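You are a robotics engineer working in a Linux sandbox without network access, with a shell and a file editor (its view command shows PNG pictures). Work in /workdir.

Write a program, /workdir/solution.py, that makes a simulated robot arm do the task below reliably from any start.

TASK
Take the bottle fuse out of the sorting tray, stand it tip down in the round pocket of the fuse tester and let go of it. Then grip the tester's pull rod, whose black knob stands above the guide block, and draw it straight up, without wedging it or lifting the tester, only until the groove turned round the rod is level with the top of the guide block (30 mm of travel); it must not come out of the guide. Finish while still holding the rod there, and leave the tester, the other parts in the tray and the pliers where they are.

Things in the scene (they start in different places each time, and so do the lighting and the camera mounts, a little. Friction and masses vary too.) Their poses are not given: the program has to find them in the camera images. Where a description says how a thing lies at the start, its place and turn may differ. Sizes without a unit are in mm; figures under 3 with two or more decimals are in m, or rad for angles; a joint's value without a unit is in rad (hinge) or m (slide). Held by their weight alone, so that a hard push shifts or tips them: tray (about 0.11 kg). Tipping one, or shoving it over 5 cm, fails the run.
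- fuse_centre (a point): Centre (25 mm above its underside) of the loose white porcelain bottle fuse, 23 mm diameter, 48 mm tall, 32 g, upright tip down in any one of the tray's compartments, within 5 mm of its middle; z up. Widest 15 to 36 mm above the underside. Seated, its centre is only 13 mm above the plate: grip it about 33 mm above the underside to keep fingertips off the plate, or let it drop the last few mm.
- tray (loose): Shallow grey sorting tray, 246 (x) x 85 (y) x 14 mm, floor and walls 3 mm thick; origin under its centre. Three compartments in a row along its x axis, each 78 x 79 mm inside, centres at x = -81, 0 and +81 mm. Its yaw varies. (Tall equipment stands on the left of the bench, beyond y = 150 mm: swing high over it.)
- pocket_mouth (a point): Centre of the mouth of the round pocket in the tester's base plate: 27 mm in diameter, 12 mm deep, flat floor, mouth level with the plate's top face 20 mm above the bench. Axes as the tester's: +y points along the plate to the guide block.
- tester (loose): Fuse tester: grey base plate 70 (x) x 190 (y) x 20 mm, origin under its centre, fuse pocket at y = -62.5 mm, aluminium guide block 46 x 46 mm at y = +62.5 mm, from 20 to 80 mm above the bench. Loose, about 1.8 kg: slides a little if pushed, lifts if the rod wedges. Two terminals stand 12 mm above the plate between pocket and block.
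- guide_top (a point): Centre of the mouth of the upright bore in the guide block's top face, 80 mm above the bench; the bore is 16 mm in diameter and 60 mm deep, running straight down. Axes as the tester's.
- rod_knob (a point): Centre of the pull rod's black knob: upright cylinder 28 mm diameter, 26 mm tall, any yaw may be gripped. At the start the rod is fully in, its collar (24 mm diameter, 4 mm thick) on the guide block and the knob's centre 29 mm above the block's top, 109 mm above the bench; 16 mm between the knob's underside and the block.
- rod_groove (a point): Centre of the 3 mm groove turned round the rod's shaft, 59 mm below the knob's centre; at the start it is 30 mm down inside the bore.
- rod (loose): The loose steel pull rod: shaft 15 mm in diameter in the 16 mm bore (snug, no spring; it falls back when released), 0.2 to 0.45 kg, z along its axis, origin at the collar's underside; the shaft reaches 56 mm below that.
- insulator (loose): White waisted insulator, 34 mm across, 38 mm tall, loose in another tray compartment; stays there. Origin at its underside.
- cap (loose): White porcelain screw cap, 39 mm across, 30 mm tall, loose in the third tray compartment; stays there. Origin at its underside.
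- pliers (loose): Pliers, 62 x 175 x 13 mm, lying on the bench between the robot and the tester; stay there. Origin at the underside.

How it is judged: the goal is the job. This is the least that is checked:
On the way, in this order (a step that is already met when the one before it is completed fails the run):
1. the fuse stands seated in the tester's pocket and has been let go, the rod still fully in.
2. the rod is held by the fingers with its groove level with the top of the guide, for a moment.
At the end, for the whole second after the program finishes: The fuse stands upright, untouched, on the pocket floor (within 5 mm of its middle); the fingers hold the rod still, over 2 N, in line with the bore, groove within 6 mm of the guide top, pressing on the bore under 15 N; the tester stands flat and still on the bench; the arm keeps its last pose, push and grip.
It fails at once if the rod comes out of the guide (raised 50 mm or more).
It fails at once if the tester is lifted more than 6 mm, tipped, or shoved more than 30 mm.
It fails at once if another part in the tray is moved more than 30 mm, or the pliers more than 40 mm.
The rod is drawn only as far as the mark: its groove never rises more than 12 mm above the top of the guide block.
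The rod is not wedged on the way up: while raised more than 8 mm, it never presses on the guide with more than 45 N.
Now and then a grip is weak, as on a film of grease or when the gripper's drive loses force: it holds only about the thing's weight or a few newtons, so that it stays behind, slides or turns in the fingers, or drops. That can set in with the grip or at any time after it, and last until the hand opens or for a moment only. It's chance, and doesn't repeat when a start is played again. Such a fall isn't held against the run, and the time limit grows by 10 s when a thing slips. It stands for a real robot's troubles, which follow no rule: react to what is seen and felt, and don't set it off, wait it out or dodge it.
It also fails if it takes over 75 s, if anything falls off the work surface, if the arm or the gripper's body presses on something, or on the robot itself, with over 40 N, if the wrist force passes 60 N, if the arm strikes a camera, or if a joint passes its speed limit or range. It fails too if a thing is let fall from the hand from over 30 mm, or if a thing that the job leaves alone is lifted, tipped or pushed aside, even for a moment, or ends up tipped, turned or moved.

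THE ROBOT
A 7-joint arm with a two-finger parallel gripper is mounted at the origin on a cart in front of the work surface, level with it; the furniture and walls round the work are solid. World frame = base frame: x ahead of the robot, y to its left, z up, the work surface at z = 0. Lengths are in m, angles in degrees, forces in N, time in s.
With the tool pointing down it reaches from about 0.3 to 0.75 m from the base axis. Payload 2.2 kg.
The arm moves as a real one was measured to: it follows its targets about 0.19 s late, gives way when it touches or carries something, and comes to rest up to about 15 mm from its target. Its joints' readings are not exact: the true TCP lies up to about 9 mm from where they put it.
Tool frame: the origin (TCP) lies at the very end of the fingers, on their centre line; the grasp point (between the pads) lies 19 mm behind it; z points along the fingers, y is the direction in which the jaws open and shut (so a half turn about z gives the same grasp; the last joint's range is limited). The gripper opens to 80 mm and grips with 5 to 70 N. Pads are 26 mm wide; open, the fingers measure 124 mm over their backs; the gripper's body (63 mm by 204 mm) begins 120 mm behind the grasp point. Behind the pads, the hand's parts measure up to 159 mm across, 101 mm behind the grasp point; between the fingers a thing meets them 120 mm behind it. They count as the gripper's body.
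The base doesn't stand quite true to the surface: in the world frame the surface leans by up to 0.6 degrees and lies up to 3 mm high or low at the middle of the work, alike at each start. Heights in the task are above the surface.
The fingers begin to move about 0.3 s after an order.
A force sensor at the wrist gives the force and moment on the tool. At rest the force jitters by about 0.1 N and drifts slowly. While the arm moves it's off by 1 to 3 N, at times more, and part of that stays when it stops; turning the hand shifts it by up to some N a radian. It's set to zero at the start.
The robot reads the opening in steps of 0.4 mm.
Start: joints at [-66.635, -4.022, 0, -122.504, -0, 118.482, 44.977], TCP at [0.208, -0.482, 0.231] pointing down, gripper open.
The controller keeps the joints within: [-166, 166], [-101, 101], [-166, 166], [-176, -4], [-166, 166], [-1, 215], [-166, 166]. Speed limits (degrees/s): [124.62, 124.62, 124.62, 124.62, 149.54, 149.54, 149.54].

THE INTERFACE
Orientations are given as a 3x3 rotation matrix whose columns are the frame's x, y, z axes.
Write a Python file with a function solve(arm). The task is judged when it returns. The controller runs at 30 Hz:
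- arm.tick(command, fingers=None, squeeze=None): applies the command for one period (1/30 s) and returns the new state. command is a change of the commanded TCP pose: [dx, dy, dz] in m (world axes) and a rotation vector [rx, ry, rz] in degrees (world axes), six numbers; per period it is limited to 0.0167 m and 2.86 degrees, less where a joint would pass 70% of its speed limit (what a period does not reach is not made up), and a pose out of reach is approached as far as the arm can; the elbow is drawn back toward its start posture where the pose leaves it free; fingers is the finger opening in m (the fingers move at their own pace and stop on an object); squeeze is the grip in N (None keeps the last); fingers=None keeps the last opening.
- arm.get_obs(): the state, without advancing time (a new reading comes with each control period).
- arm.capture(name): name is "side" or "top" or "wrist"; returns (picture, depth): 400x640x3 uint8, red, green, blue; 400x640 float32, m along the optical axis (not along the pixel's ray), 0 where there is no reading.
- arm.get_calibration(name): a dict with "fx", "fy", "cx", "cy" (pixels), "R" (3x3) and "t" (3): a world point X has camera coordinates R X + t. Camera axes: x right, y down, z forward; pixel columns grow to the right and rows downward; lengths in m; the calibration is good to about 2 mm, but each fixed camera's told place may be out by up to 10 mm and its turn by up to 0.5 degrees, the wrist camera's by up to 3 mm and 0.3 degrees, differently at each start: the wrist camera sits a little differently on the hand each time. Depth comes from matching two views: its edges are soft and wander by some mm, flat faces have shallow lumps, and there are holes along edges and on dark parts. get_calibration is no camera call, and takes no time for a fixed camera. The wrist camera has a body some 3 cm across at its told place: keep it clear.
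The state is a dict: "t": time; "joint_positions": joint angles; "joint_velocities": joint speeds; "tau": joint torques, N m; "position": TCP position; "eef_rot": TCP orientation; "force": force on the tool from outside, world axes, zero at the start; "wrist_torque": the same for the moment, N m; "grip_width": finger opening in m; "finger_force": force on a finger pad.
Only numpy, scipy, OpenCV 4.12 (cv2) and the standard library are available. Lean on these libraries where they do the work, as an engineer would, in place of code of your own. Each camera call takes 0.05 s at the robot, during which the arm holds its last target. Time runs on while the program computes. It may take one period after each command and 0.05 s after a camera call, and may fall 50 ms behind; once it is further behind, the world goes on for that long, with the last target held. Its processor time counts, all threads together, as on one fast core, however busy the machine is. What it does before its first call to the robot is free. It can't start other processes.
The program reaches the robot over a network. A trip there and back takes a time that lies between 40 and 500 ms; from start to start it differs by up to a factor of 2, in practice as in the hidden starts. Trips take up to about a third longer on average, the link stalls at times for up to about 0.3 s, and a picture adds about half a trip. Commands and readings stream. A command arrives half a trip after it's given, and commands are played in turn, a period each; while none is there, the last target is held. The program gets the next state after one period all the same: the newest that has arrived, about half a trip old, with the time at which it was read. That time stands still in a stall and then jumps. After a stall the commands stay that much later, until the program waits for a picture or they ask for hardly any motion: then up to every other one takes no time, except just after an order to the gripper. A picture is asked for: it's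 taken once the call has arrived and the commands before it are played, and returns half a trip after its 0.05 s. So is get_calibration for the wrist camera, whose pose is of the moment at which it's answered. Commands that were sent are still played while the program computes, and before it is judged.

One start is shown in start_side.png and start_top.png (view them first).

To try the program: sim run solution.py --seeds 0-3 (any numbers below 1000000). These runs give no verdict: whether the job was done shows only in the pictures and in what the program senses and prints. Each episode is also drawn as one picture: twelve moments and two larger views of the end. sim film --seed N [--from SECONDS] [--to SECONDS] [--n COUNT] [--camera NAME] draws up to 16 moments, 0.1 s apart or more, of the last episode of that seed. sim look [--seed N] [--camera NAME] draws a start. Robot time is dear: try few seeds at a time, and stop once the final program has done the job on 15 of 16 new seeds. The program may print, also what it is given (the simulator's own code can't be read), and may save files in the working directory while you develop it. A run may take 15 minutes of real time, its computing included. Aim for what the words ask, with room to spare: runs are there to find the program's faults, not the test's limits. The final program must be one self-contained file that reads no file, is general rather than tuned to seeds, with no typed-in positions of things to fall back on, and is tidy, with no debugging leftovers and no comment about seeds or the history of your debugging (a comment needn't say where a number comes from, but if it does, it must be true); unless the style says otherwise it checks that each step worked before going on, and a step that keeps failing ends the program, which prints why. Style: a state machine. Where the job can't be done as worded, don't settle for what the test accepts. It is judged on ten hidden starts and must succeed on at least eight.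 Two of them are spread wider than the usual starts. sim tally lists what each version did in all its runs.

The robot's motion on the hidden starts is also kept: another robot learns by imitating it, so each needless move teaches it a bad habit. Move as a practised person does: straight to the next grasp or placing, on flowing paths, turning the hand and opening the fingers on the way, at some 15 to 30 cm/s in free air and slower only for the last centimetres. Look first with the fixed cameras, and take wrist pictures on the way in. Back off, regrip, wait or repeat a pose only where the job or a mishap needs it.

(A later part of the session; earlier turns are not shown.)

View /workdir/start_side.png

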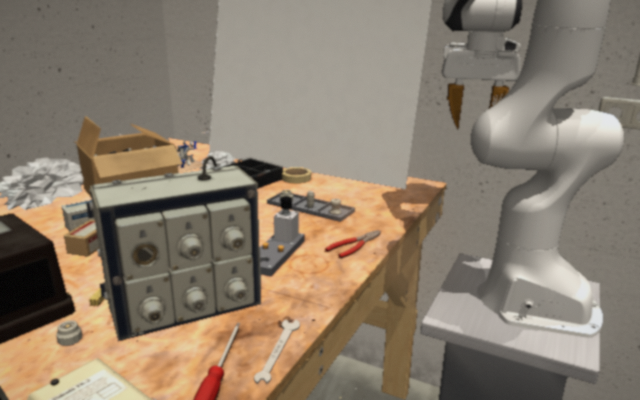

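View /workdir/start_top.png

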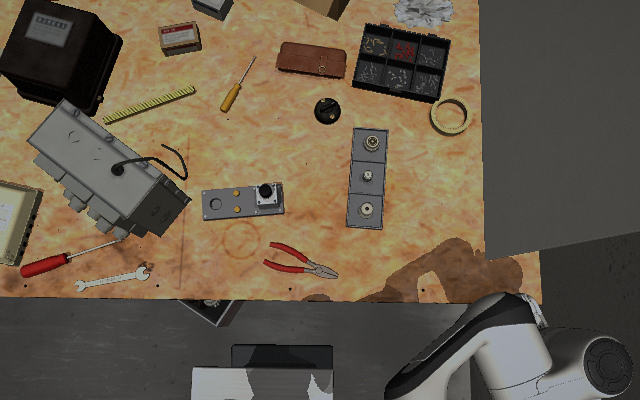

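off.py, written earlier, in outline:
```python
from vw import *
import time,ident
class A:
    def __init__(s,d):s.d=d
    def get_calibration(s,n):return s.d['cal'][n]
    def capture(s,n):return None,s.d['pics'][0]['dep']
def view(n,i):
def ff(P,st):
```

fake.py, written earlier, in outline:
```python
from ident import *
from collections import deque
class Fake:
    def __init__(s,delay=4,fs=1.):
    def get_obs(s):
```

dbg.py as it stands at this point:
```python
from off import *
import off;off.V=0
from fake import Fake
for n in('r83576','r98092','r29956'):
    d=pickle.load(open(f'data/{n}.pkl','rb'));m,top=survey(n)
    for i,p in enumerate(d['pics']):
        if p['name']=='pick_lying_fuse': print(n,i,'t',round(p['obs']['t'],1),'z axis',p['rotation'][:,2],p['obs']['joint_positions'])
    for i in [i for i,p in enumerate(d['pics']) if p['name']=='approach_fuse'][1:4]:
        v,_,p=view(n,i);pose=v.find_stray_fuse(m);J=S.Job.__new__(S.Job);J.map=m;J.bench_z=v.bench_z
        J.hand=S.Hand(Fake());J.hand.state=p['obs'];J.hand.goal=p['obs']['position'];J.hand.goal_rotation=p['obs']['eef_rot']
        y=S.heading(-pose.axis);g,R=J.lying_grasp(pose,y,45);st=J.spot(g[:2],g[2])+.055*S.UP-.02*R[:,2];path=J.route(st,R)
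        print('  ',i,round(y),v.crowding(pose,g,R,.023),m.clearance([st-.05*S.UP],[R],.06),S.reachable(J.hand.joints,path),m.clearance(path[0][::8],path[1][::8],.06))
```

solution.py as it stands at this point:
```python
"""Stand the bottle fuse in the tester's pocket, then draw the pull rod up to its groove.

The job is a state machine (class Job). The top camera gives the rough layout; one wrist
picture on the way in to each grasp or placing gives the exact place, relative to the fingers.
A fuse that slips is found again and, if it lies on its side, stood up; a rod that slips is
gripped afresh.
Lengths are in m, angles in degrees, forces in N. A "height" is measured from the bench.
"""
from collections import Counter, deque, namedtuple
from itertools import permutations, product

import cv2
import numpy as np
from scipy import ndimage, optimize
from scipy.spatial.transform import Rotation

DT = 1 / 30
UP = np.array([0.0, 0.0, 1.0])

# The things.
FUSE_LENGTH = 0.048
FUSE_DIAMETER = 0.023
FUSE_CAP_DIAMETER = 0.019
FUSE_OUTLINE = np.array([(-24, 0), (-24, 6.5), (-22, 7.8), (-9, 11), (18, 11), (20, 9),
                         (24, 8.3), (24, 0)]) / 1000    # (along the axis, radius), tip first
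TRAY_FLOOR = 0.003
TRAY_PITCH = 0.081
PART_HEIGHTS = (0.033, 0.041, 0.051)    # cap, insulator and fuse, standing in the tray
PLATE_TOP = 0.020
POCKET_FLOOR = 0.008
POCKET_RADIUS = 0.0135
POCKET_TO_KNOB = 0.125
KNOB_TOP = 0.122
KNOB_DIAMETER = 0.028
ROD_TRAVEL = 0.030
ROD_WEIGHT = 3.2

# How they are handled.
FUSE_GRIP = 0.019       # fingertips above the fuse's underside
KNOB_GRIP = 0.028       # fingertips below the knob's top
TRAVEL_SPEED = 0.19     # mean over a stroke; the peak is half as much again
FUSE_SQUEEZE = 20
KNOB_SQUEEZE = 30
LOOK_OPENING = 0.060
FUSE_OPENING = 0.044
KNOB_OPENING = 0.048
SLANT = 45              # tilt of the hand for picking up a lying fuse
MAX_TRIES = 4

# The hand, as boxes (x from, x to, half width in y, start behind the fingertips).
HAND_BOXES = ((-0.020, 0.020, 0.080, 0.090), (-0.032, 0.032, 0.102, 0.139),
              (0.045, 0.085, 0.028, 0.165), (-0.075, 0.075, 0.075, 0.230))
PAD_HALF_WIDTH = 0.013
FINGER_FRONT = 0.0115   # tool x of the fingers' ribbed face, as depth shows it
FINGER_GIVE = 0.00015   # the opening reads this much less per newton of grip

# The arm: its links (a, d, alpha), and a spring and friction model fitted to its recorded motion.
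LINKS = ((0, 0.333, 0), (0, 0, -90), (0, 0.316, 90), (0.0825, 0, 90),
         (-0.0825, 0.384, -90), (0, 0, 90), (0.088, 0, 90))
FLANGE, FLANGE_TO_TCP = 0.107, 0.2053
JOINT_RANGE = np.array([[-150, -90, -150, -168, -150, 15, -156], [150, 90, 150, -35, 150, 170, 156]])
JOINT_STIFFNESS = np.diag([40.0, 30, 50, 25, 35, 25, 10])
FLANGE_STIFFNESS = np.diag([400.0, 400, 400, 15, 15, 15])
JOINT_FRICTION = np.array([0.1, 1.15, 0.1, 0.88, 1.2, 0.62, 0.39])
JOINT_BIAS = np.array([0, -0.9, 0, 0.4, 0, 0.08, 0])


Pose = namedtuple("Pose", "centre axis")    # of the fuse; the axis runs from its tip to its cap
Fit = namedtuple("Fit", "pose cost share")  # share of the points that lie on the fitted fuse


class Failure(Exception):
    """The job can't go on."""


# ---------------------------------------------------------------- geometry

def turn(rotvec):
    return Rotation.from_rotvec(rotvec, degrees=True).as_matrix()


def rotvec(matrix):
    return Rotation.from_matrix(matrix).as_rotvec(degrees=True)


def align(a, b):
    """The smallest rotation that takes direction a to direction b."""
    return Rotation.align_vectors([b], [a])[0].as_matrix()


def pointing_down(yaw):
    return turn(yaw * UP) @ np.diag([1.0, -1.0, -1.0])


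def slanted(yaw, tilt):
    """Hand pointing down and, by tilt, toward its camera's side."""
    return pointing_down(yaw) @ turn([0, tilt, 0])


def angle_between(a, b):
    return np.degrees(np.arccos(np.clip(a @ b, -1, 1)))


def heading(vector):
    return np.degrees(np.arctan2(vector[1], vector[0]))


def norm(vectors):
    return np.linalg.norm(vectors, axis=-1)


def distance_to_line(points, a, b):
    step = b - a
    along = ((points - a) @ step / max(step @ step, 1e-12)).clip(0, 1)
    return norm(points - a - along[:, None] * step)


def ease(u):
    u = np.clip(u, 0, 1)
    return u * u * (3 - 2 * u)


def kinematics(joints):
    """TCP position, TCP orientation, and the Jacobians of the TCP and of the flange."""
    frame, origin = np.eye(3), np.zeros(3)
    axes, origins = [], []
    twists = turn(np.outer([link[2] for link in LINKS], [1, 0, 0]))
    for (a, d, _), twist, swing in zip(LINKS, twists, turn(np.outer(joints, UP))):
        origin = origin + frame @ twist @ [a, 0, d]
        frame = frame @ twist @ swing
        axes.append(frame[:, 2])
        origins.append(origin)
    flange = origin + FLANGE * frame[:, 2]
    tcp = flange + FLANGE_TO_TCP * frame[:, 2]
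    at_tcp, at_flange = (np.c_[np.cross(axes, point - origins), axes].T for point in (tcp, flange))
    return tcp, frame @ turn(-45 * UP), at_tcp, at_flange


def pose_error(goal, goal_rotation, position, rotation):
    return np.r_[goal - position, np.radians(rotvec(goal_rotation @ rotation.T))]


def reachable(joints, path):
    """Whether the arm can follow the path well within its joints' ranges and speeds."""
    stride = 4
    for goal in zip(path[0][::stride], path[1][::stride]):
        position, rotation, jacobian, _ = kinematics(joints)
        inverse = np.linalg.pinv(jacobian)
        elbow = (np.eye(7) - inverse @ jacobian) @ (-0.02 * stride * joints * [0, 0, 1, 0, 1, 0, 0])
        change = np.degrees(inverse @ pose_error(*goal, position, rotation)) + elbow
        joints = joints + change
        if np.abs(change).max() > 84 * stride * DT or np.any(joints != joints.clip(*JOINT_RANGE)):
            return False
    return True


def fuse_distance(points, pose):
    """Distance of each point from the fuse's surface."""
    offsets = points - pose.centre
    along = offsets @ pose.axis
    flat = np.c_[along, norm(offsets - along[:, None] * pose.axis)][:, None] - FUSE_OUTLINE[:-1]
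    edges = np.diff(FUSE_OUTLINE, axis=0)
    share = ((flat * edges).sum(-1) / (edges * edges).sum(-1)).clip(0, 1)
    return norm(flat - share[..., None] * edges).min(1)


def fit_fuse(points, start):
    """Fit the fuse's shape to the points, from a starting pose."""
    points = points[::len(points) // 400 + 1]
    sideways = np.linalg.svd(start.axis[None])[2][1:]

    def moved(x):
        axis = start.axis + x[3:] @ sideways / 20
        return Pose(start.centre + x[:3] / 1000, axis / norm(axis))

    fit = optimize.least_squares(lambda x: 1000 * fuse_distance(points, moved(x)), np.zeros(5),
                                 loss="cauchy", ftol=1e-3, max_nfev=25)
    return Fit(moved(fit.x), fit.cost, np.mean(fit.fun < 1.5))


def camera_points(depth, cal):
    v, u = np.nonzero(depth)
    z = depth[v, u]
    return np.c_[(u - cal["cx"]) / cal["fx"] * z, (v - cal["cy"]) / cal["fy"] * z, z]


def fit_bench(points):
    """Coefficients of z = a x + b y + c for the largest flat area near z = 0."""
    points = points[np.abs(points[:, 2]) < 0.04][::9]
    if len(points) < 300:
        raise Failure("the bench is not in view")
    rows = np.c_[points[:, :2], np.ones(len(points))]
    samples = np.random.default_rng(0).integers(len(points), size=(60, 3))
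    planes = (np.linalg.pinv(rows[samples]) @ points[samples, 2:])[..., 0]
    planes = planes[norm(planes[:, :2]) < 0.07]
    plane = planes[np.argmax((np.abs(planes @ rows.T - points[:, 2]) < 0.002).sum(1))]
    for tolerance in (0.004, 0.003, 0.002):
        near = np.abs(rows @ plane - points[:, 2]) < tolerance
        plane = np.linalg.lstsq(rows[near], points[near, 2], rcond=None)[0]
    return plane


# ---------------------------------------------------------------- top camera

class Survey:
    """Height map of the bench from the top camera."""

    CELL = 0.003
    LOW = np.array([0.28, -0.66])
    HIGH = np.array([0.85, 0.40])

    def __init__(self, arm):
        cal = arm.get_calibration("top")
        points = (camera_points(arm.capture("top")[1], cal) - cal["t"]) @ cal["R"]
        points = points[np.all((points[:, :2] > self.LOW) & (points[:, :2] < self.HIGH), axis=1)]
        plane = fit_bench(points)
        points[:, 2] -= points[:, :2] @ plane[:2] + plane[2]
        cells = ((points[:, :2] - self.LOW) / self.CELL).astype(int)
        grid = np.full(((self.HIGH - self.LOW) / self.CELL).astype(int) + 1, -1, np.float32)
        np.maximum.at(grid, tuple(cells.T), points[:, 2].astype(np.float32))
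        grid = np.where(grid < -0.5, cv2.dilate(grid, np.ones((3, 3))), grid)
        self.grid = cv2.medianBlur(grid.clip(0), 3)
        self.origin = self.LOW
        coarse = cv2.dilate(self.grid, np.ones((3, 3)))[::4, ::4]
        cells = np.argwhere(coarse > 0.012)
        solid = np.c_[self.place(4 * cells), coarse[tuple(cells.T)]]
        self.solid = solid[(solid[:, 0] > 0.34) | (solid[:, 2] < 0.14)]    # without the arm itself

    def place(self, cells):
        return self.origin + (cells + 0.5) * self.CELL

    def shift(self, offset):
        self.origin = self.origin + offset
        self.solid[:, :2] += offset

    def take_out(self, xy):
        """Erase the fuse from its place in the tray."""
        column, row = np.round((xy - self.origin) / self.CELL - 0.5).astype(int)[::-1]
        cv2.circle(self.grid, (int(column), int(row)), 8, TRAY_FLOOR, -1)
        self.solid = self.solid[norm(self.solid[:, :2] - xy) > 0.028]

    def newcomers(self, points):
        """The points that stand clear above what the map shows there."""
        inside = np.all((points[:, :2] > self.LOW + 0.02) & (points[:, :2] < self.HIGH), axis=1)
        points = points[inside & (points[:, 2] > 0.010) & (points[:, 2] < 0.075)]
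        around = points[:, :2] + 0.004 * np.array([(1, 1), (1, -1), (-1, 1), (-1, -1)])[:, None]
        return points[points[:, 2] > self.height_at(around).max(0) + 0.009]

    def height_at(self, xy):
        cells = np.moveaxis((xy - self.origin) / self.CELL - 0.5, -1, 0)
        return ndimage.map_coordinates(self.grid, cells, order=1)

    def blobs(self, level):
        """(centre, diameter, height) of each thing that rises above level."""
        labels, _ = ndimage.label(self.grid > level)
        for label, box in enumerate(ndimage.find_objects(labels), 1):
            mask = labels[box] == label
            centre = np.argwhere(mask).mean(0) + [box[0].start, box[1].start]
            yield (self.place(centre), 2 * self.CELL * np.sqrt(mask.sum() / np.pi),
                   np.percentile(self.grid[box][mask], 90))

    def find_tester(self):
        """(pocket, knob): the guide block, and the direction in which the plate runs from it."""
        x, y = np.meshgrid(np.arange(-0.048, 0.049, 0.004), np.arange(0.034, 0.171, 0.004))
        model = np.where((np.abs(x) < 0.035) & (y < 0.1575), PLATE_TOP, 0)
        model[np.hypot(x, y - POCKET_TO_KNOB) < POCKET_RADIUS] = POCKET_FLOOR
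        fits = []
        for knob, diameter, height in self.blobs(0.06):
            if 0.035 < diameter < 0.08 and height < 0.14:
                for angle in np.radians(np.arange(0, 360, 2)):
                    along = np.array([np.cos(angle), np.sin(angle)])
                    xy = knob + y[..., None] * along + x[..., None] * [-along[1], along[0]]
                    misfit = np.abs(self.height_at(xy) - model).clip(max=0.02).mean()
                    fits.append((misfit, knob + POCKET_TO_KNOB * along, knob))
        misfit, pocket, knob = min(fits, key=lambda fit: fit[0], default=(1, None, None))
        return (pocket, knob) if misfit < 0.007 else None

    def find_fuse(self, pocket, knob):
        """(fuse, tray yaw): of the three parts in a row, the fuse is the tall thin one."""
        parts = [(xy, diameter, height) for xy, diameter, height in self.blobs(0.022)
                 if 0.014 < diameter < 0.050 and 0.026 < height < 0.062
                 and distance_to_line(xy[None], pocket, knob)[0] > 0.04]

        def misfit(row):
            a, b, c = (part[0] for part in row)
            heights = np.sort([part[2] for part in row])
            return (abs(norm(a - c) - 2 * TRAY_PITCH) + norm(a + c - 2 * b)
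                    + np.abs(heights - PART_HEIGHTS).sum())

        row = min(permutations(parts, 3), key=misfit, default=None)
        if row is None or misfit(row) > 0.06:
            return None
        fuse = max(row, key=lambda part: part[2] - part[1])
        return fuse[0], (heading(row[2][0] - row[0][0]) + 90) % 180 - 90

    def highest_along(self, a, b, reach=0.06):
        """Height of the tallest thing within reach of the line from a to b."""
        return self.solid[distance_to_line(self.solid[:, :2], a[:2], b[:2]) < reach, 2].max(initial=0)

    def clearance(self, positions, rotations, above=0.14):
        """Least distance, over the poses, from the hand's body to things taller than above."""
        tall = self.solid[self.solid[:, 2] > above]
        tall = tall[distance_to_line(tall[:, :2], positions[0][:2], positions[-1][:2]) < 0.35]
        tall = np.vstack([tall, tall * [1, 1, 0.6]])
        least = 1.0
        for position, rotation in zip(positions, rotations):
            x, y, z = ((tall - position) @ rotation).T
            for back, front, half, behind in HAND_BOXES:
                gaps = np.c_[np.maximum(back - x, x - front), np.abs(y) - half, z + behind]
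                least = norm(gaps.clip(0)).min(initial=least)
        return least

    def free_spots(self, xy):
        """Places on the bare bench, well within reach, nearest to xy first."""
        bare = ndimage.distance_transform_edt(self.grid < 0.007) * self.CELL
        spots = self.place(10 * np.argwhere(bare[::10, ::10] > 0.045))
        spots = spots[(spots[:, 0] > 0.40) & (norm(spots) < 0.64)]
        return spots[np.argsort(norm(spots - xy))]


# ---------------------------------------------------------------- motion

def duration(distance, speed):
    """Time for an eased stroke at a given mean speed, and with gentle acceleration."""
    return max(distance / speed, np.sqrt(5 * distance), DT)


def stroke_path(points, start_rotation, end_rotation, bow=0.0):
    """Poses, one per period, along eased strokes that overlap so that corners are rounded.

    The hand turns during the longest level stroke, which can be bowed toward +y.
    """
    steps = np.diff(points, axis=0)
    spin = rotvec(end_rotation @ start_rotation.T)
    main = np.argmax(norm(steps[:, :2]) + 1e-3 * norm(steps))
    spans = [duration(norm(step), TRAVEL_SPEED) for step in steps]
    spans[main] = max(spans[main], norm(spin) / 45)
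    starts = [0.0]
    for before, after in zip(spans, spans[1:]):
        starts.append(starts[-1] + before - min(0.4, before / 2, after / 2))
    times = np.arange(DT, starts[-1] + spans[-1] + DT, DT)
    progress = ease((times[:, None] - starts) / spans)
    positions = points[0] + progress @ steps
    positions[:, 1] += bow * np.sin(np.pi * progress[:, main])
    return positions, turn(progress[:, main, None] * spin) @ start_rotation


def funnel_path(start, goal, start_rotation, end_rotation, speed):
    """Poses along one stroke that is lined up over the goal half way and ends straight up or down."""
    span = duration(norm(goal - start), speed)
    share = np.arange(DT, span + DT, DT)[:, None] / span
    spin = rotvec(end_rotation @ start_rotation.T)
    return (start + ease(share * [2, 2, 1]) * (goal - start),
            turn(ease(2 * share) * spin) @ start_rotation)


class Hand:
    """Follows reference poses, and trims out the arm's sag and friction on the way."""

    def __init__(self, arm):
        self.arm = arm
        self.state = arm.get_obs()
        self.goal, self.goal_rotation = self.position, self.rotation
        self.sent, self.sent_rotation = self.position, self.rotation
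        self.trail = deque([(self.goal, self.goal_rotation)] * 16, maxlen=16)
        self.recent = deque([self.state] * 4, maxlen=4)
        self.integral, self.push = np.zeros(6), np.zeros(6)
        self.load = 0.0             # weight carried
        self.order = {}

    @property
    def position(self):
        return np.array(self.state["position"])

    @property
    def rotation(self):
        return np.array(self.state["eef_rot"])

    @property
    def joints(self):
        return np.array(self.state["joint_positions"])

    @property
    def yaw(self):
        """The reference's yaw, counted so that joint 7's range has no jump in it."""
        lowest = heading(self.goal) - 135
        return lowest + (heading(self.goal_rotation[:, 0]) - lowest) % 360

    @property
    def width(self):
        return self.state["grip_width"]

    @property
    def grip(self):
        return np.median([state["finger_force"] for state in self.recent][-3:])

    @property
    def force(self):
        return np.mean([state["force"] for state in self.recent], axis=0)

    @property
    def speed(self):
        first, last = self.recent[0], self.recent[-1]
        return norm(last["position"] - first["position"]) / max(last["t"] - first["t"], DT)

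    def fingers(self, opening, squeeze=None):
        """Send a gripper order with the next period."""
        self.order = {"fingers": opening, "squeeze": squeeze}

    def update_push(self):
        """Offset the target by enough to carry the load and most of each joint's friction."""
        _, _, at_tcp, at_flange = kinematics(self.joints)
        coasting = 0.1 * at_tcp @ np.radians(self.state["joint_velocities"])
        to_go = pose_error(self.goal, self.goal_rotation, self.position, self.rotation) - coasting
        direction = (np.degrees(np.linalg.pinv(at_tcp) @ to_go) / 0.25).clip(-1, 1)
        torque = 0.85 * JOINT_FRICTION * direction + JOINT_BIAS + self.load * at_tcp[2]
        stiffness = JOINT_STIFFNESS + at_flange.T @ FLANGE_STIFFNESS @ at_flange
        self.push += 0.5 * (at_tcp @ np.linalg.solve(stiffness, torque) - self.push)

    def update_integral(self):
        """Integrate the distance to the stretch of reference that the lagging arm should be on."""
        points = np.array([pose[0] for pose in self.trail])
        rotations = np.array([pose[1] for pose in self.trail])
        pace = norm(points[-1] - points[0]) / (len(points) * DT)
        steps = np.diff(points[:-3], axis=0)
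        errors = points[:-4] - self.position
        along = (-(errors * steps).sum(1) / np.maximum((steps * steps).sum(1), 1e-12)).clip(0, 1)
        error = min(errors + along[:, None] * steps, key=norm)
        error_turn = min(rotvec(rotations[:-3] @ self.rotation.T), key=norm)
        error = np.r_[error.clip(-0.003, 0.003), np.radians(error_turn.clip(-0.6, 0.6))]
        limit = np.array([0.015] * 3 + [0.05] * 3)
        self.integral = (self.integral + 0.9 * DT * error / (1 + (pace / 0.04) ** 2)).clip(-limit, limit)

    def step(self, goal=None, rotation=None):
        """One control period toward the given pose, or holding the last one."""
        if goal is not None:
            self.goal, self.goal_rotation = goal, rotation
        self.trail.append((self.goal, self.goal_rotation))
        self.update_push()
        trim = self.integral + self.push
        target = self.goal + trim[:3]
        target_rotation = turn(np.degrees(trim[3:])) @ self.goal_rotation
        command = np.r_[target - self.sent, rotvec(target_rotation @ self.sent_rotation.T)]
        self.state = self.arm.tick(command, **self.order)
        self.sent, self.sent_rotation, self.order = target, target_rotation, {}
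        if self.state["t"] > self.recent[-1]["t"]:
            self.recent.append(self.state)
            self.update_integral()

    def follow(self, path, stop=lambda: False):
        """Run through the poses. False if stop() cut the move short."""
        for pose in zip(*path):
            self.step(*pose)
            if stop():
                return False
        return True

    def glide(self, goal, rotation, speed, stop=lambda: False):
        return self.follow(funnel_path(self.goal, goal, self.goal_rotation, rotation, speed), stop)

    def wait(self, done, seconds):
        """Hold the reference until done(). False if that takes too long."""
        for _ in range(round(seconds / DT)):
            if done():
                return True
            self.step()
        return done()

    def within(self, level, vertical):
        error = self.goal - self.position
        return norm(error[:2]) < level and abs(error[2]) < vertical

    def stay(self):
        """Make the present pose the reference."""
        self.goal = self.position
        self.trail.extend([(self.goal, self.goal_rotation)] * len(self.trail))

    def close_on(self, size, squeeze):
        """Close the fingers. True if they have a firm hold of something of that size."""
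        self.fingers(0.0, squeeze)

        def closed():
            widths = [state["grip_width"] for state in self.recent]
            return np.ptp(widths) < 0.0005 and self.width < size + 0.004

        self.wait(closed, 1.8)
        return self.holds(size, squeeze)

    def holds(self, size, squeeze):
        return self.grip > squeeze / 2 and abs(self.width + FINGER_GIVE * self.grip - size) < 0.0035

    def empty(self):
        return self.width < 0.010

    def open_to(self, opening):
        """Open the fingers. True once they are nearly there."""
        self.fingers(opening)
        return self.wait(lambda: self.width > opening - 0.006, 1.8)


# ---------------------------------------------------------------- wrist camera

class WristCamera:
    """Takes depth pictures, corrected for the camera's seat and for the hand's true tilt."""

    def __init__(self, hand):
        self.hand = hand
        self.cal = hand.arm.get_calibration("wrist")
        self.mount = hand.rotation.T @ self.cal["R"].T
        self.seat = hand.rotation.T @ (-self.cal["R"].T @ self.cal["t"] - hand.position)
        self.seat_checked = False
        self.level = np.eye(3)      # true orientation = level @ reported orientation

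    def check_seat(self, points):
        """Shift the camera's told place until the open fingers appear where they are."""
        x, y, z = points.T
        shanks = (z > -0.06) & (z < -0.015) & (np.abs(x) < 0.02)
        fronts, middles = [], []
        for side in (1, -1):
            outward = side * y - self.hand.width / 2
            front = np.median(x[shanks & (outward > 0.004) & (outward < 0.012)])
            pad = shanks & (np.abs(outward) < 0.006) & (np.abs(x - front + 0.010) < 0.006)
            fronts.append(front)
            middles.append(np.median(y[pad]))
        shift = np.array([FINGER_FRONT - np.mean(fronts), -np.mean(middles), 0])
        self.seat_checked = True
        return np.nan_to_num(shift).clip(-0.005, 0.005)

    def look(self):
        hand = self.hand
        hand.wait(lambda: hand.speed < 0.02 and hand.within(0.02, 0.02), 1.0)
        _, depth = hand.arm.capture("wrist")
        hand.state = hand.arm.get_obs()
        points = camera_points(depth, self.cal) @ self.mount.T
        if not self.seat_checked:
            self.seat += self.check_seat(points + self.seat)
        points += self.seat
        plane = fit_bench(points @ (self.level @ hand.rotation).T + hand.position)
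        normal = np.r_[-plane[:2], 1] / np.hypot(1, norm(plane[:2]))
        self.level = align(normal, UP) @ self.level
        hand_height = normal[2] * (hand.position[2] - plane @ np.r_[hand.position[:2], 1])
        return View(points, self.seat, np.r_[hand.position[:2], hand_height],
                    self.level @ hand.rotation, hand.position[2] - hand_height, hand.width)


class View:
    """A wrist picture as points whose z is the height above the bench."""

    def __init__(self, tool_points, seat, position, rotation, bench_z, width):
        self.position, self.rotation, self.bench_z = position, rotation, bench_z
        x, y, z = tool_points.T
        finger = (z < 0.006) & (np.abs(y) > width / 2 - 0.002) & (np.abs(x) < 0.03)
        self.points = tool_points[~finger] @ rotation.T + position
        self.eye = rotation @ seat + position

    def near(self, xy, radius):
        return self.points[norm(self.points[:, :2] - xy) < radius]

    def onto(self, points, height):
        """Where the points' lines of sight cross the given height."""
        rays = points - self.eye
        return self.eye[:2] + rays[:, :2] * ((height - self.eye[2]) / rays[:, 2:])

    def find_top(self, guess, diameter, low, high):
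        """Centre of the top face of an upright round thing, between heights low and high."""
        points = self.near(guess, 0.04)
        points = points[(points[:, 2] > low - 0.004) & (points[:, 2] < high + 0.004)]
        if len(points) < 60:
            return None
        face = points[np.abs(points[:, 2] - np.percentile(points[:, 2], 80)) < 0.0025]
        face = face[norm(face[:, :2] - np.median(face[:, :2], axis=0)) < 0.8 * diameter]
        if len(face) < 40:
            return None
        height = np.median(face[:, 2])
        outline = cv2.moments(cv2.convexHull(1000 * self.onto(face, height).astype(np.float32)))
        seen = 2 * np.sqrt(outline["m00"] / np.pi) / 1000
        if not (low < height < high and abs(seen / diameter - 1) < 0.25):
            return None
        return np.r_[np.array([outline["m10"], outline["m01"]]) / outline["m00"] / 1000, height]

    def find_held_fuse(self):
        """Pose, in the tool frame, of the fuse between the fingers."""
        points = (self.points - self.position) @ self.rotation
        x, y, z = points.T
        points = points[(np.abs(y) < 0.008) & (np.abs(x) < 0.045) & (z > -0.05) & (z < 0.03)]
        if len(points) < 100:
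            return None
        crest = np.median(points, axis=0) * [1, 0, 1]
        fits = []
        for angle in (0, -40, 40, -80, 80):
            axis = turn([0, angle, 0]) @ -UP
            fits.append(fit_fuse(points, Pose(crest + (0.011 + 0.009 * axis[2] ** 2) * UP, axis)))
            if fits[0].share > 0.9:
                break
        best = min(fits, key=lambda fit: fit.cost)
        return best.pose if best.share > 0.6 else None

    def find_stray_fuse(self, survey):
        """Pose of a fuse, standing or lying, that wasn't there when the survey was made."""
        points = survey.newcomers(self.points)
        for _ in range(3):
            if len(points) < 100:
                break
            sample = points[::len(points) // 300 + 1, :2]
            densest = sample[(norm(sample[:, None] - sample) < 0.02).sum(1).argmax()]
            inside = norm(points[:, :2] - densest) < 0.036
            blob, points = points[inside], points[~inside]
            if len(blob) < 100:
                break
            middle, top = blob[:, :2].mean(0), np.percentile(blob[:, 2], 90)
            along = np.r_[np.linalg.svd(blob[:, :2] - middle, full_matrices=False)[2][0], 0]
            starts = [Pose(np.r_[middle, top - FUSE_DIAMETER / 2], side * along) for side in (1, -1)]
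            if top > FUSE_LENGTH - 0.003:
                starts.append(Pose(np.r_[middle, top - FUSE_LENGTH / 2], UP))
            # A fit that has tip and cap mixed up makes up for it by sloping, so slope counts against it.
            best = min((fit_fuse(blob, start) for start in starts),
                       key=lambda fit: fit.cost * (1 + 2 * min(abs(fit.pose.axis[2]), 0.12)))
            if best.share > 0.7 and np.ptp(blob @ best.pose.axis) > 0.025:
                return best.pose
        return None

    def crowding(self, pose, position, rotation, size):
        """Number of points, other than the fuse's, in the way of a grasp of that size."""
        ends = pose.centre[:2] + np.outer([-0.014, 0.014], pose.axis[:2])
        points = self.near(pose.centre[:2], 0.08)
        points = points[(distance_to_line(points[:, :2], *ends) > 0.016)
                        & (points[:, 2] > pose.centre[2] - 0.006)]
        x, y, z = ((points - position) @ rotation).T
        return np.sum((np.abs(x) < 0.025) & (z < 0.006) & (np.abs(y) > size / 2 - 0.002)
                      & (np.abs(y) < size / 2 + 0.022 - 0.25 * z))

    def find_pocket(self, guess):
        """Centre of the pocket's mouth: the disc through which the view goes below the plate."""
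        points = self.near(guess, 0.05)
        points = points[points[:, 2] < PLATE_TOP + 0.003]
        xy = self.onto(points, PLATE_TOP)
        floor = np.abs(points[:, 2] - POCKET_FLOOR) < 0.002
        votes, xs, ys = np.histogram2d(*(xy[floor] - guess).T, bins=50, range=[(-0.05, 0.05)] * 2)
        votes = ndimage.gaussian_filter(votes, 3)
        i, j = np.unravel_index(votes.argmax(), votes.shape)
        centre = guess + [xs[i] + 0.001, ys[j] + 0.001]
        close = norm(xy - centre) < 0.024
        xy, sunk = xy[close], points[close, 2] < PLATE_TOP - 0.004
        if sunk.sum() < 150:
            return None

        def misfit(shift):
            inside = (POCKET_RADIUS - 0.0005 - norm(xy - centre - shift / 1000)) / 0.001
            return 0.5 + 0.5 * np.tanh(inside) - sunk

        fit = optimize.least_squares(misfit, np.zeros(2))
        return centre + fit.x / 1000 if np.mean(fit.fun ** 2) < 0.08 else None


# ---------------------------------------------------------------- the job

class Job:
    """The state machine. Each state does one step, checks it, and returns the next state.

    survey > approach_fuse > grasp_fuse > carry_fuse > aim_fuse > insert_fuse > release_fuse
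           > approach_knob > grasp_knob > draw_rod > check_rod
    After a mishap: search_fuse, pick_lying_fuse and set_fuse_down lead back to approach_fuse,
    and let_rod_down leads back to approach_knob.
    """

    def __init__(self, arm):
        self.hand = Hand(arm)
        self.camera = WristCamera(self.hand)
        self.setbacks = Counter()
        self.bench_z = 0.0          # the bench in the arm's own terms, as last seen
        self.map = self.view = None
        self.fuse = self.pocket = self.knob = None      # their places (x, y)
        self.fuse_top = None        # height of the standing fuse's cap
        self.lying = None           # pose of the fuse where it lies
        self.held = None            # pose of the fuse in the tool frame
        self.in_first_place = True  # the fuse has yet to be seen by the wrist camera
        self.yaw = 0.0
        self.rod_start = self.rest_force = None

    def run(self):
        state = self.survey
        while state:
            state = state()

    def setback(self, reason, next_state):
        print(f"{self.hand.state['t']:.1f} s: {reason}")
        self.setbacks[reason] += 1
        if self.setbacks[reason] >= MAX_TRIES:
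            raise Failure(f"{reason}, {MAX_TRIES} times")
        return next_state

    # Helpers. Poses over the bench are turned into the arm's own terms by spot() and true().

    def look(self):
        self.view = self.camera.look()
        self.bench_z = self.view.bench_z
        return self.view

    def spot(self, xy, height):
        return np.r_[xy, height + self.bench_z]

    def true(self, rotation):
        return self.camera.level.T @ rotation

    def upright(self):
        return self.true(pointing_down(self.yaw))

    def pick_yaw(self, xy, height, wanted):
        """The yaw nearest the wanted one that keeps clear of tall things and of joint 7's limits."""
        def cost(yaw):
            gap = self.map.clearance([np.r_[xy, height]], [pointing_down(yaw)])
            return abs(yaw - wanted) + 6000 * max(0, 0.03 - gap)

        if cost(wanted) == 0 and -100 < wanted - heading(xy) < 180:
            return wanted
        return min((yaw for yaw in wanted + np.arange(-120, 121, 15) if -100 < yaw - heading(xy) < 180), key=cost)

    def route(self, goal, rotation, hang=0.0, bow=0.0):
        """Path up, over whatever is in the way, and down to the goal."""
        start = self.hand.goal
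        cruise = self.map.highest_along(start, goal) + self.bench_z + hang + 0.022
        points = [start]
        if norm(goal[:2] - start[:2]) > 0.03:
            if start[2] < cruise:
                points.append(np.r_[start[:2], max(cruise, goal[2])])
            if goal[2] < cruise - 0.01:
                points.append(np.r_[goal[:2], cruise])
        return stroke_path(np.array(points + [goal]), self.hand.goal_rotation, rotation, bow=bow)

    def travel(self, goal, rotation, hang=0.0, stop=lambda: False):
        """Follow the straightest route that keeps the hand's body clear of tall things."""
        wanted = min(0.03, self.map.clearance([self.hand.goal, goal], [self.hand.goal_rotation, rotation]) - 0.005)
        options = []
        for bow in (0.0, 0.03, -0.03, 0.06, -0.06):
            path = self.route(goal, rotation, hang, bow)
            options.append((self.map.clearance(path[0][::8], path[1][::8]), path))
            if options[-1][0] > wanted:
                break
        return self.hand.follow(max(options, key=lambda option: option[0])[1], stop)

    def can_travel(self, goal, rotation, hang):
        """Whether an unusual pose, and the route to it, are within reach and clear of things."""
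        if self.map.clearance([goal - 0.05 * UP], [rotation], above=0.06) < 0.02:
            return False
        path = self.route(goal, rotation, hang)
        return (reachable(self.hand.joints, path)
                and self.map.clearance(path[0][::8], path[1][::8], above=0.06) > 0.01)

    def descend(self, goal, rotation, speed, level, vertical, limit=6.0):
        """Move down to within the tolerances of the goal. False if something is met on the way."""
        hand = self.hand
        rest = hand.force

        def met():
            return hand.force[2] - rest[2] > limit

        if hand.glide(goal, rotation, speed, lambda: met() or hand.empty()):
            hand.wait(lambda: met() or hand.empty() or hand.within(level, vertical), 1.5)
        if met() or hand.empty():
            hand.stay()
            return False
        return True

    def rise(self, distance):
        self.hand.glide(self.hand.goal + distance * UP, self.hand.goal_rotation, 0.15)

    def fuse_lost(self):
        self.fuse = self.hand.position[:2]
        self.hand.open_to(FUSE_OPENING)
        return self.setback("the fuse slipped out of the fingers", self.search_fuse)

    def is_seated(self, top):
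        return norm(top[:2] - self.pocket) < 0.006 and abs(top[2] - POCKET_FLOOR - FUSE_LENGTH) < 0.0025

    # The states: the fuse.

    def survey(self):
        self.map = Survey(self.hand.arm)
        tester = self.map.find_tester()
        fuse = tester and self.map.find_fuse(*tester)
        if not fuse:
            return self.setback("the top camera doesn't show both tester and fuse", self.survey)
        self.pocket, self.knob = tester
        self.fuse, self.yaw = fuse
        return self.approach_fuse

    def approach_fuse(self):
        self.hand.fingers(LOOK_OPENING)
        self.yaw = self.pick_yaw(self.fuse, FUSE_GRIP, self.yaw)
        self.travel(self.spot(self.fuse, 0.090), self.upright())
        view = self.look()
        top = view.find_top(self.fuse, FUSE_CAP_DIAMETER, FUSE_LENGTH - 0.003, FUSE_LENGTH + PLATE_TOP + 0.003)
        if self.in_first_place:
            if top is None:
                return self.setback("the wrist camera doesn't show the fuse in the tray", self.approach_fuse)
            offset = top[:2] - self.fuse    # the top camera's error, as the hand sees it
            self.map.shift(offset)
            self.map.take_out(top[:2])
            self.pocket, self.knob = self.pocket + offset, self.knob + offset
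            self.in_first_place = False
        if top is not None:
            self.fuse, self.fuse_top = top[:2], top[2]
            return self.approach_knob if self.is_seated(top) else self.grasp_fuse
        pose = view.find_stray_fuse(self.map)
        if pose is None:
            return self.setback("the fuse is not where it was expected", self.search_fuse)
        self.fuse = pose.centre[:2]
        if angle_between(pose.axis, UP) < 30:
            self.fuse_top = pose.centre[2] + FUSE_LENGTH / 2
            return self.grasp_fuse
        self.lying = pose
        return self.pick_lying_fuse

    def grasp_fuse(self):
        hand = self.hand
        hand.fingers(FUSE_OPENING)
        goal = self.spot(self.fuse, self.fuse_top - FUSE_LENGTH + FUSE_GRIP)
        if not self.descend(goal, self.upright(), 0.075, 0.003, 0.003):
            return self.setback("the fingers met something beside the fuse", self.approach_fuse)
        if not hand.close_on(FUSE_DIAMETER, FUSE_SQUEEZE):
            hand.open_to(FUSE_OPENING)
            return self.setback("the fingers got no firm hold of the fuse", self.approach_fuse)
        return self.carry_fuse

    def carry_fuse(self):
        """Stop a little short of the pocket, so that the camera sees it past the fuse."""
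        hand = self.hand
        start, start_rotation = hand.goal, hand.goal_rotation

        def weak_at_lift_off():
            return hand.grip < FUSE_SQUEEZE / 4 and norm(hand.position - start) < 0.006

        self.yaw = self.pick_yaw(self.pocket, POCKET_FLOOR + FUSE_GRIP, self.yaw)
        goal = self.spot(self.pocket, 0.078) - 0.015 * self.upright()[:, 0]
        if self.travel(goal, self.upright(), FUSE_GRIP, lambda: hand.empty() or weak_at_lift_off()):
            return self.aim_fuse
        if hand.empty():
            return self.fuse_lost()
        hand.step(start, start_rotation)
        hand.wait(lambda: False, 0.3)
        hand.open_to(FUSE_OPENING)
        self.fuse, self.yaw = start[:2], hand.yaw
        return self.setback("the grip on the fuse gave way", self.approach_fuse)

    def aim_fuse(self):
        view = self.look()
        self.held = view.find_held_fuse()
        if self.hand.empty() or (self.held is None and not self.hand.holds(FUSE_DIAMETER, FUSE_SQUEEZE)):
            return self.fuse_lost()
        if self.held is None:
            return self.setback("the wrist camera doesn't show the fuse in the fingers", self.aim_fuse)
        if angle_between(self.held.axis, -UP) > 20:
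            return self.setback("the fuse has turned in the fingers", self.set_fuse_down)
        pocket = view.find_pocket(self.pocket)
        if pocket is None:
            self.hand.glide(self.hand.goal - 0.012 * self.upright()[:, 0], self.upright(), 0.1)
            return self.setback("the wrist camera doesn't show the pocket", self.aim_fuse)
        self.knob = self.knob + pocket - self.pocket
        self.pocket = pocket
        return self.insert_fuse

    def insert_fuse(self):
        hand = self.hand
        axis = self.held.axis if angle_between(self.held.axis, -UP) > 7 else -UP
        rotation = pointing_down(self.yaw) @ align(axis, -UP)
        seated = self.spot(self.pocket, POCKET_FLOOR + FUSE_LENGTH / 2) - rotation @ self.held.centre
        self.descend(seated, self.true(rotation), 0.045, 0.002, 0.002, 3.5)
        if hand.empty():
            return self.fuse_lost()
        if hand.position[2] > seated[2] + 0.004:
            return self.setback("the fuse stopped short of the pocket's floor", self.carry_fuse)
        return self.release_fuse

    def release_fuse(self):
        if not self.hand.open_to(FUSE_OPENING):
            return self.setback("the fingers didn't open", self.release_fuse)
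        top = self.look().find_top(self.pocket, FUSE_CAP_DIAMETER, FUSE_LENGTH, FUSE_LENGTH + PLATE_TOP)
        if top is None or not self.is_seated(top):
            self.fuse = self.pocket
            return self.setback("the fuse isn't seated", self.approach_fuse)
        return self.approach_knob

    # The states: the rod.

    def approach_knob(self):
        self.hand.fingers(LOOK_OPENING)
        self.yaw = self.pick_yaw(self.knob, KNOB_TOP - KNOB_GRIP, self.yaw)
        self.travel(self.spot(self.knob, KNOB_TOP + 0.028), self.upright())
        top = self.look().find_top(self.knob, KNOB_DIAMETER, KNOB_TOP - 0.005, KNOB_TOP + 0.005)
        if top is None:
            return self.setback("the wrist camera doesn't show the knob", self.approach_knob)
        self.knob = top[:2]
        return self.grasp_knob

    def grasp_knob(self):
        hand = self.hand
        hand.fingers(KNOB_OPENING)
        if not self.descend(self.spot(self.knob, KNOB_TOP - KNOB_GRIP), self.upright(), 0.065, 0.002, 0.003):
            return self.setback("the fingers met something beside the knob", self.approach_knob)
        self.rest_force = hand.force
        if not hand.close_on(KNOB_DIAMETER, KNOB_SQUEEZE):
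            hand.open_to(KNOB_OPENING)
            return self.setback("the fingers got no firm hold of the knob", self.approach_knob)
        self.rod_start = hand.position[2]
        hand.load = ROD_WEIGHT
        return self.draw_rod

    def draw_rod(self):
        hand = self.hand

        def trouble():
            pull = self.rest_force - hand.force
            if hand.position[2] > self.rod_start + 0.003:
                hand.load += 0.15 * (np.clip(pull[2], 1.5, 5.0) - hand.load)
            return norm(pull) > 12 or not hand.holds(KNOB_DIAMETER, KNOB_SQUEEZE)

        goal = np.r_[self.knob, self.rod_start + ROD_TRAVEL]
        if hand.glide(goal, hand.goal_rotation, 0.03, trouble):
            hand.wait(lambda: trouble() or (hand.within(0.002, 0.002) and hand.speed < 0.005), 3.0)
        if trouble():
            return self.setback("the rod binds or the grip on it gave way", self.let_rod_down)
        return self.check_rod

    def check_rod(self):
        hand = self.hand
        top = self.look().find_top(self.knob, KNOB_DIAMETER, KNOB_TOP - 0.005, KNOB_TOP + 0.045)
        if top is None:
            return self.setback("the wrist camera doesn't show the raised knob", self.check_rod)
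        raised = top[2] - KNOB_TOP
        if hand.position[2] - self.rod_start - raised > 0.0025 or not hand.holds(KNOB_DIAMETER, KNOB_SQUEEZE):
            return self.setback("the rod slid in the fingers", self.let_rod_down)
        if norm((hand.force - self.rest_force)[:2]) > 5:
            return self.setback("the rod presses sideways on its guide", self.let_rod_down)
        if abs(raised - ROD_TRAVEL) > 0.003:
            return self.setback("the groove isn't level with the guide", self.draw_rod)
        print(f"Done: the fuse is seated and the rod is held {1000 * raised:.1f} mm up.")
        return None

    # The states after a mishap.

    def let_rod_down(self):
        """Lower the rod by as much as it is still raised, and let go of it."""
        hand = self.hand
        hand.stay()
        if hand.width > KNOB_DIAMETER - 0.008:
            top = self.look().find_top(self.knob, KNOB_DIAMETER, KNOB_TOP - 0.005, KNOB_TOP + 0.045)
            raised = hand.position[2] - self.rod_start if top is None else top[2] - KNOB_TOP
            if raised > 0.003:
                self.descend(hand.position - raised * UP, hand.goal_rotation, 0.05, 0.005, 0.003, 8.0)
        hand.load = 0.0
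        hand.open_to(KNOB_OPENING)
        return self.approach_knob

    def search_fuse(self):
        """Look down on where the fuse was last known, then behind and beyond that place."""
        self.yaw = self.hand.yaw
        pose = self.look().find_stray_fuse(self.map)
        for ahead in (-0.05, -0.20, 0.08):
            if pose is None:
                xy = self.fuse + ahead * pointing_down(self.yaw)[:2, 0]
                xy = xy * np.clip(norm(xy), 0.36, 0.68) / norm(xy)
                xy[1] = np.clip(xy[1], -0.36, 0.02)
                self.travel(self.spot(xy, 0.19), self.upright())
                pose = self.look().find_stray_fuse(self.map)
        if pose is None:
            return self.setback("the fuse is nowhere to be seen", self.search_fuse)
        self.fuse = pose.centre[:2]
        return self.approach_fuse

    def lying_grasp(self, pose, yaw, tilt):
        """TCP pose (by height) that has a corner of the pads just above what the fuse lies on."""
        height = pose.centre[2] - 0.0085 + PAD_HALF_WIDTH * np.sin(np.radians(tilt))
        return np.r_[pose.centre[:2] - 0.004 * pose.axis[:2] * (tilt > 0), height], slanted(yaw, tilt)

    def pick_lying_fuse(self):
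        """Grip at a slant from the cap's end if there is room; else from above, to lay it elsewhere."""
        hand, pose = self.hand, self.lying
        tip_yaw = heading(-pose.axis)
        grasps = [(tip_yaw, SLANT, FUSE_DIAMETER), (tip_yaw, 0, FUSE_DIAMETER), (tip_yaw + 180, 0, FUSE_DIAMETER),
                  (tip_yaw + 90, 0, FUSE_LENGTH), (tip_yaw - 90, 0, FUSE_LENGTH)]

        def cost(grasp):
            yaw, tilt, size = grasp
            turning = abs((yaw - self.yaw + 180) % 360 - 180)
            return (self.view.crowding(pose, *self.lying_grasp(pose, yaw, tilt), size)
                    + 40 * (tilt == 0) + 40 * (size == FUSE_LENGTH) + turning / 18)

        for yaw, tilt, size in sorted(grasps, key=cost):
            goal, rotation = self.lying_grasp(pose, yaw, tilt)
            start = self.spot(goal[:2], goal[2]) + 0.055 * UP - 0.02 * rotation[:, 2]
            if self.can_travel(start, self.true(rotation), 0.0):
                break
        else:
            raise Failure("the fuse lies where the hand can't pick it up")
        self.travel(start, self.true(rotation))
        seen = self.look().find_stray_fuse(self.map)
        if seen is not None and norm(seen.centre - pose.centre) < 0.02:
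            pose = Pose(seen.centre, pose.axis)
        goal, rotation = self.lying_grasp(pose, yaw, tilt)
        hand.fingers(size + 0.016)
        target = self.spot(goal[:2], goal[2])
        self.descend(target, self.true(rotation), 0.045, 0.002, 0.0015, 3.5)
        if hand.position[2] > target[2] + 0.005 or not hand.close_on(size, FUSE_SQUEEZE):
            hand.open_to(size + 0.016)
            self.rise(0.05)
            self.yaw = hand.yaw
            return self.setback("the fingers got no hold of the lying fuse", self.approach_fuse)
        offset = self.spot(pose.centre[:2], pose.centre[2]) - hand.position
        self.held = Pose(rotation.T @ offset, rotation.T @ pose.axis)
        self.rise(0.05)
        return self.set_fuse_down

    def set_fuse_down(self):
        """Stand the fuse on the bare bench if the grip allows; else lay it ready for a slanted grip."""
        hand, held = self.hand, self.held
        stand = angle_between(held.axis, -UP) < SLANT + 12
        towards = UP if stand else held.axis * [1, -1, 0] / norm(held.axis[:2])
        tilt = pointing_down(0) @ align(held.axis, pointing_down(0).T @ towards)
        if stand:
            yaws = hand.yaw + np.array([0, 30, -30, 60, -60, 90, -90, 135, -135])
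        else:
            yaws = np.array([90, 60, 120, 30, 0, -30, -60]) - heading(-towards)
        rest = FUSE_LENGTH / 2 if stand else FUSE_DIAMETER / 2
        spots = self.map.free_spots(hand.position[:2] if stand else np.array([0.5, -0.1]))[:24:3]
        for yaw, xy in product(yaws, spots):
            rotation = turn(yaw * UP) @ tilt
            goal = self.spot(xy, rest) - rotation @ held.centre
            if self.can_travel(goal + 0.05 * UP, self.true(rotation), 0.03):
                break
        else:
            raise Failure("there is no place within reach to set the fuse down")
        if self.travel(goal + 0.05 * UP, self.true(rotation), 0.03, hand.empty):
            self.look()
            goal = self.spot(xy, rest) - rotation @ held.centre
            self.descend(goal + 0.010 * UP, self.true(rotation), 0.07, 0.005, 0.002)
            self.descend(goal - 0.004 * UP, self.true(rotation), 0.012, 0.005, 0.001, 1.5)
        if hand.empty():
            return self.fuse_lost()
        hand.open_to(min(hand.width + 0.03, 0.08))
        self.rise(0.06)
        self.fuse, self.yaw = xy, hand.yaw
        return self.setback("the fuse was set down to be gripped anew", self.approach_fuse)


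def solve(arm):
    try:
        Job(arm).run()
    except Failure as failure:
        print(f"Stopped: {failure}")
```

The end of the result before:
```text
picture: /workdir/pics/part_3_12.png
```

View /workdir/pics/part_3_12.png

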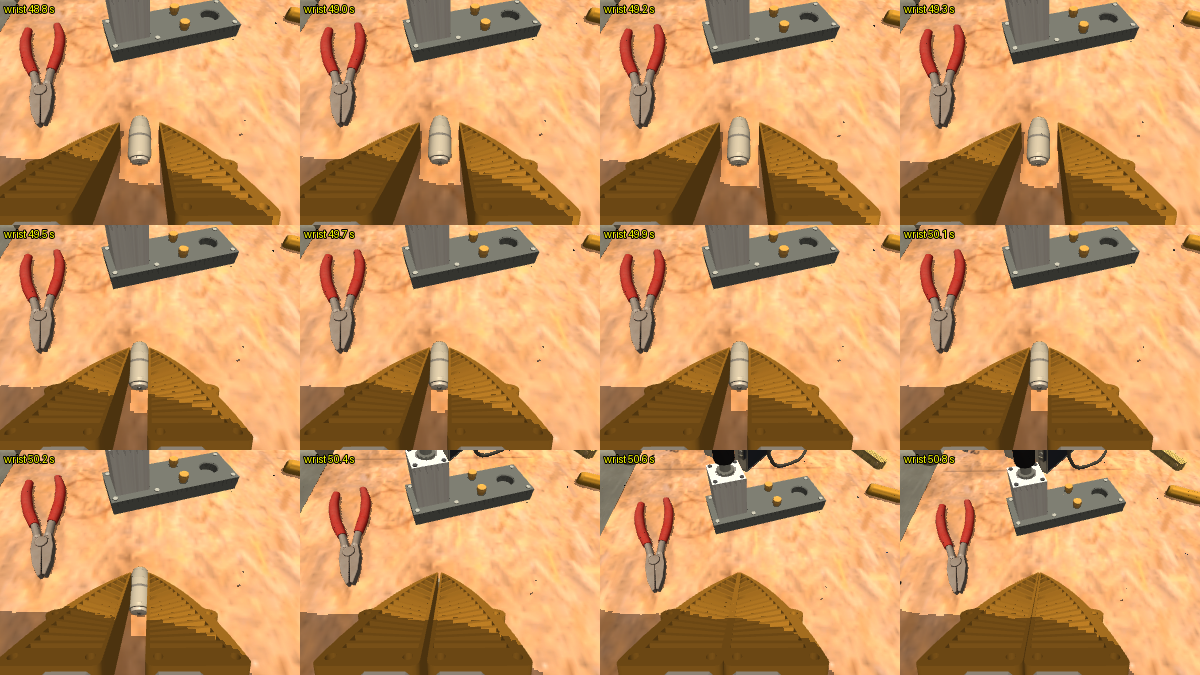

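```bash
cd /workdir; python3 - <<'E'
s=open('solution.py').read()
def rep(a,b):
    global s
    assert s.count(a)==1,(s.count(a),a)
    s=s.replace(a,b)
def between(a,b,new):
    global s
    i=s.index(a);j=s.index(b,i);s=s[:i]+new+s[j:]
rep("[0.1, 1.15, 0.1,","[0.3, 1.15, 0.3,")
rep("integral + 0.9","integral + 1.1")
rep("def norm(",'''def hand_yaw(position, rotation):
    """The hand's yaw, counted so that there is no jump within joint 7's range."""
    lowest = heading(position) - 135
    return lowest + (heading(rotation[:, 0]) - lowest) % 360


def norm(''')
between('''        """The reference's yaw''',"\n    @property","        return hand_yaw(self.goal, self.goal_rotation)\n")
rep('''    spin = rotvec(end_rotation @ start_rotation.T)
    main =''','''    swing = (hand_yaw(points[-1], end_rotation) - hand_yaw(points[0], start_rotation)) * UP
    tilt = rotvec(turn(-swing) @ end_rotation @ start_rotation.T)
    main =''')
rep("norm(spin) / 45)","(norm(swing) + norm(tilt)) / 50)")
rep("    return positions, turn(progress[:, main, None] * spin) @ start_rotation","    turned = progress[:, main, None]\n    return positions, turn(turned * swing) @ turn(turned * tilt) @ start_rotation")
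rep("[150, 90, 150, -35, 150, 170, 156]])\n","[150, 90, 150, -35, 150, 195, 156]])\nJOINT_SPEED = np.array([82, 82, 82, 82, 100, 100, 100])     # within what the controller passes on\n")
rep("if np.abs(change).max() > 84 * stride * DT or","if np.any(np.abs(change) > JOINT_SPEED * stride * DT) or")
rep("HAND_BOXES = ((-0.020, 0.020, 0.080, 0.090), (-0.032, 0.032, 0.102, 0.139),\n              (0.045","HAND_BOXES = ((-0.015, 0.015, 0.045, 0.030), (-0.020, 0.020, 0.080, 0.090), (-0.032, 0.032, 0.102, 0.139),\n              (0.045")
rep("above=0.06) < 0.02:","above=0.06) < 0.012:")
rep("- size) < 0.0035","- size) < 0.0045")
rep("points[(distance_to_line(points[:, :2], *ends) > 0.016)","points[(distance_to_line(self.onto(points, pose.centre[2]), *ends) > 0.016)\n                        & (distance_to_line(points[:, :2], *ends) > 0.014)")
rep('''that has a corner of the pads just above what the fuse lies on."""
        height = pose.centre[2] - 0.0085 +''','''at which the fingertips just touch what the fuse lies on."""
        height = pose.centre[2] - FUSE_DIAMETER / 2 +''')
rep("+ 40 * (tilt == 0) + 40 * (size == FUSE_LENGTH)","+ 80 * (tilt == 0) + 60 * (size == FUSE_LENGTH)")
rep("0.045, 0.002, 0.0015, 3.5)\n","0.04, 0.002, 0.001, 3.0)\n")
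rep("        if hand.position[2] > target[2] + 0.005 or","        hand.stay()\n        if hand.position[2] > target[2] + 0.005 or")
between("    def set_fuse_down(","        if self.travel(goal + 0.05",'''    def ways_to_stand_fuse(self):
        """(place, hand orientation) for standing the held fuse on the bench, least turning first."""
        spots = self.map.free_spots(self.hand.position[:2])
        for swing, xy in product((0, 30, -30, 60, -60, 90, -90, 135, -135), spots):
            yield xy, pointing_down(self.hand.yaw + swing) @ align(self.held.axis, -UP)

    def ways_to_lay_fuse(self):
        """(place, hand orientation) for laying the held fuse where a slanted grip can get at it."""
        level_axis = self.held.axis * [1, 1, 0] / norm(self.held.axis[:2])
        offset = heading(pointing_down(0) @ -level_axis)
        tip_yaws = sorted((120, 90, 60, 30, -30, -60), key=lambda yaw: abs(yaw - offset - self.hand.yaw))
        for tip_yaw, xy in product(tip_yaws, self.map.free_spots(self.hand.position[:2])):
            slant = slanted(tip_yaw, SLANT)
            if (self.map.highest_along(xy, xy - 0.05 * slant[:2, 2]) < 0.03
                    and self.can_travel(self.spot(xy, 0.06), self.true(slant), 0.0)):
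                yield xy, pointing_down(tip_yaw - offset) @ align(self.held.axis, level_axis)

    def set_fuse_down(self):
        """Stand the fuse on the bare bench if the grip allows; else lay it ready for a slanted grip."""
        hand, held = self.hand, self.held
        stand = angle_between(held.axis, -UP) < SLANT + 12
        rest = FUSE_LENGTH / 2 if stand else FUSE_DIAMETER / 2
        for xy, rotation in self.ways_to_stand_fuse() if stand else self.ways_to_lay_fuse():
            goal = self.spot(xy, rest) - rotation @ held.centre
            if self.can_travel(goal + 0.05 * UP, self.true(rotation), 0.03):
                break
        else:
            raise Failure("there is no place within reach to set the fuse down")
''')
rep("        return spots[np.argsort(norm(spots - xy))]","        return spots[np.argsort(norm(spots - xy))][::3]")
rep("(norm(spots) < 0.64)]","(norm(spots) < 0.64) & (spots[:, 1] > -0.4)]")
rep('''            self.descend(goal + 0.010 * UP, self.true(rotation), 0.07, 0.005, 0.002)
            self.descend(goal - 0.004 * UP, self.true(rotation), 0.012, 0.005, 0.001, 1.5)''','''            self.descend(goal + 0.008 * UP, self.true(rotation), 0.07, 0.005, 0.002)
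            self.descend(goal - 0.002 * UP, self.true(rotation), 0.012, 0.005, 0.001, 1.5)''')
open('solution.py','w').write(s)
E
cat > dbg.py <<'E'
from off import *
import off;off.V=0
from fake import Fake
for n in('r83576','r98092','r29956'):
    d=pickle.load(open(f'data/{n}.pkl','rb'));m,top=survey(n)
    for i in [i for i,p in enumerate(d['pics']) if p['name']=='approach_fuse'][1:4]:
        v,_,p=view(n,i);pose=v.find_stray_fuse(m);J=S.Job.__new__(S.Job);J.map=m;J.bench_z=v.bench_z;J.camera=type('c',(),{'level':np.eye(3)})
        J.hand=S.Hand(Fake());J.hand.state=p['obs'];J.hand.goal=p['obs']['position'];J.hand.goal_rotation=p['obs']['eef_rot']
        y=S.heading(-pose.axis);g,R=J.lying_grasp(pose,y,45);st=J.spot(g[:2],g[2])+.055*S.UP-.02*R[:,2];path=J.route(st,R)
        print(n,i,round(y),[int(v.crowding(pose,*J.lying_grasp(pose,a,b),c)) for a,b,c in((y,45,.023),(y,0,.023),(y+90,0,.048))],round(m.clearance([st-.05*S.UP],[R],.06),3),S.reachable(J.hand.joints,path),
           [a for a in range(-150,200,30) if S.reachable(J.hand.joints,J.route(st,S.slanted(a,45)))])
        J.held=S.Pose(np.zeros(3),np.array([-1.,0,0]));t=time.time()
        for xy,R in J.ways_to_lay_fuse():
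            if J.can_travel(J.spot(xy,.053),R,.03): print('     lay',xy,round(S.heading(R[:,0])),round(J.hand.yaw),round(time.time()-t,2),len(m.free_spots(xy)));break
E
OMP_NUM_THREADS=1 python3 dbg.py
```

```text
r83576 5 57 [1437, 1354, 1045] 0.102 False [-150, 120, 150, 180]
r83576 8 91 [61, 0, 199] 0.0 False [-150, 150, 180]
r83576 11 89 [217, 106, 305] 0.0 False []
r98092 4 -169 [19, 92, 75] 0.114 False []
     lay [0.62 0.03] 120 -20 0.21 24
r98092 7 90 [799, 107, 0] 0.0 False []
r98092 10 89 [572, 0, 162] 0.0 False [150, 180]
     lay [ 0.62 -0.  ] 120 0 0.2 24
r29956 3 -140 [64, 53, 131] 0.026 False [150, 180]
r29956 6 89 [9, 137, 0] 0.159 False []
r29956 9 90 [48, 0, 136] 0.159 False [150, 180]
     lay [ 0.58 -0.04] 120 0 0.1 10
```

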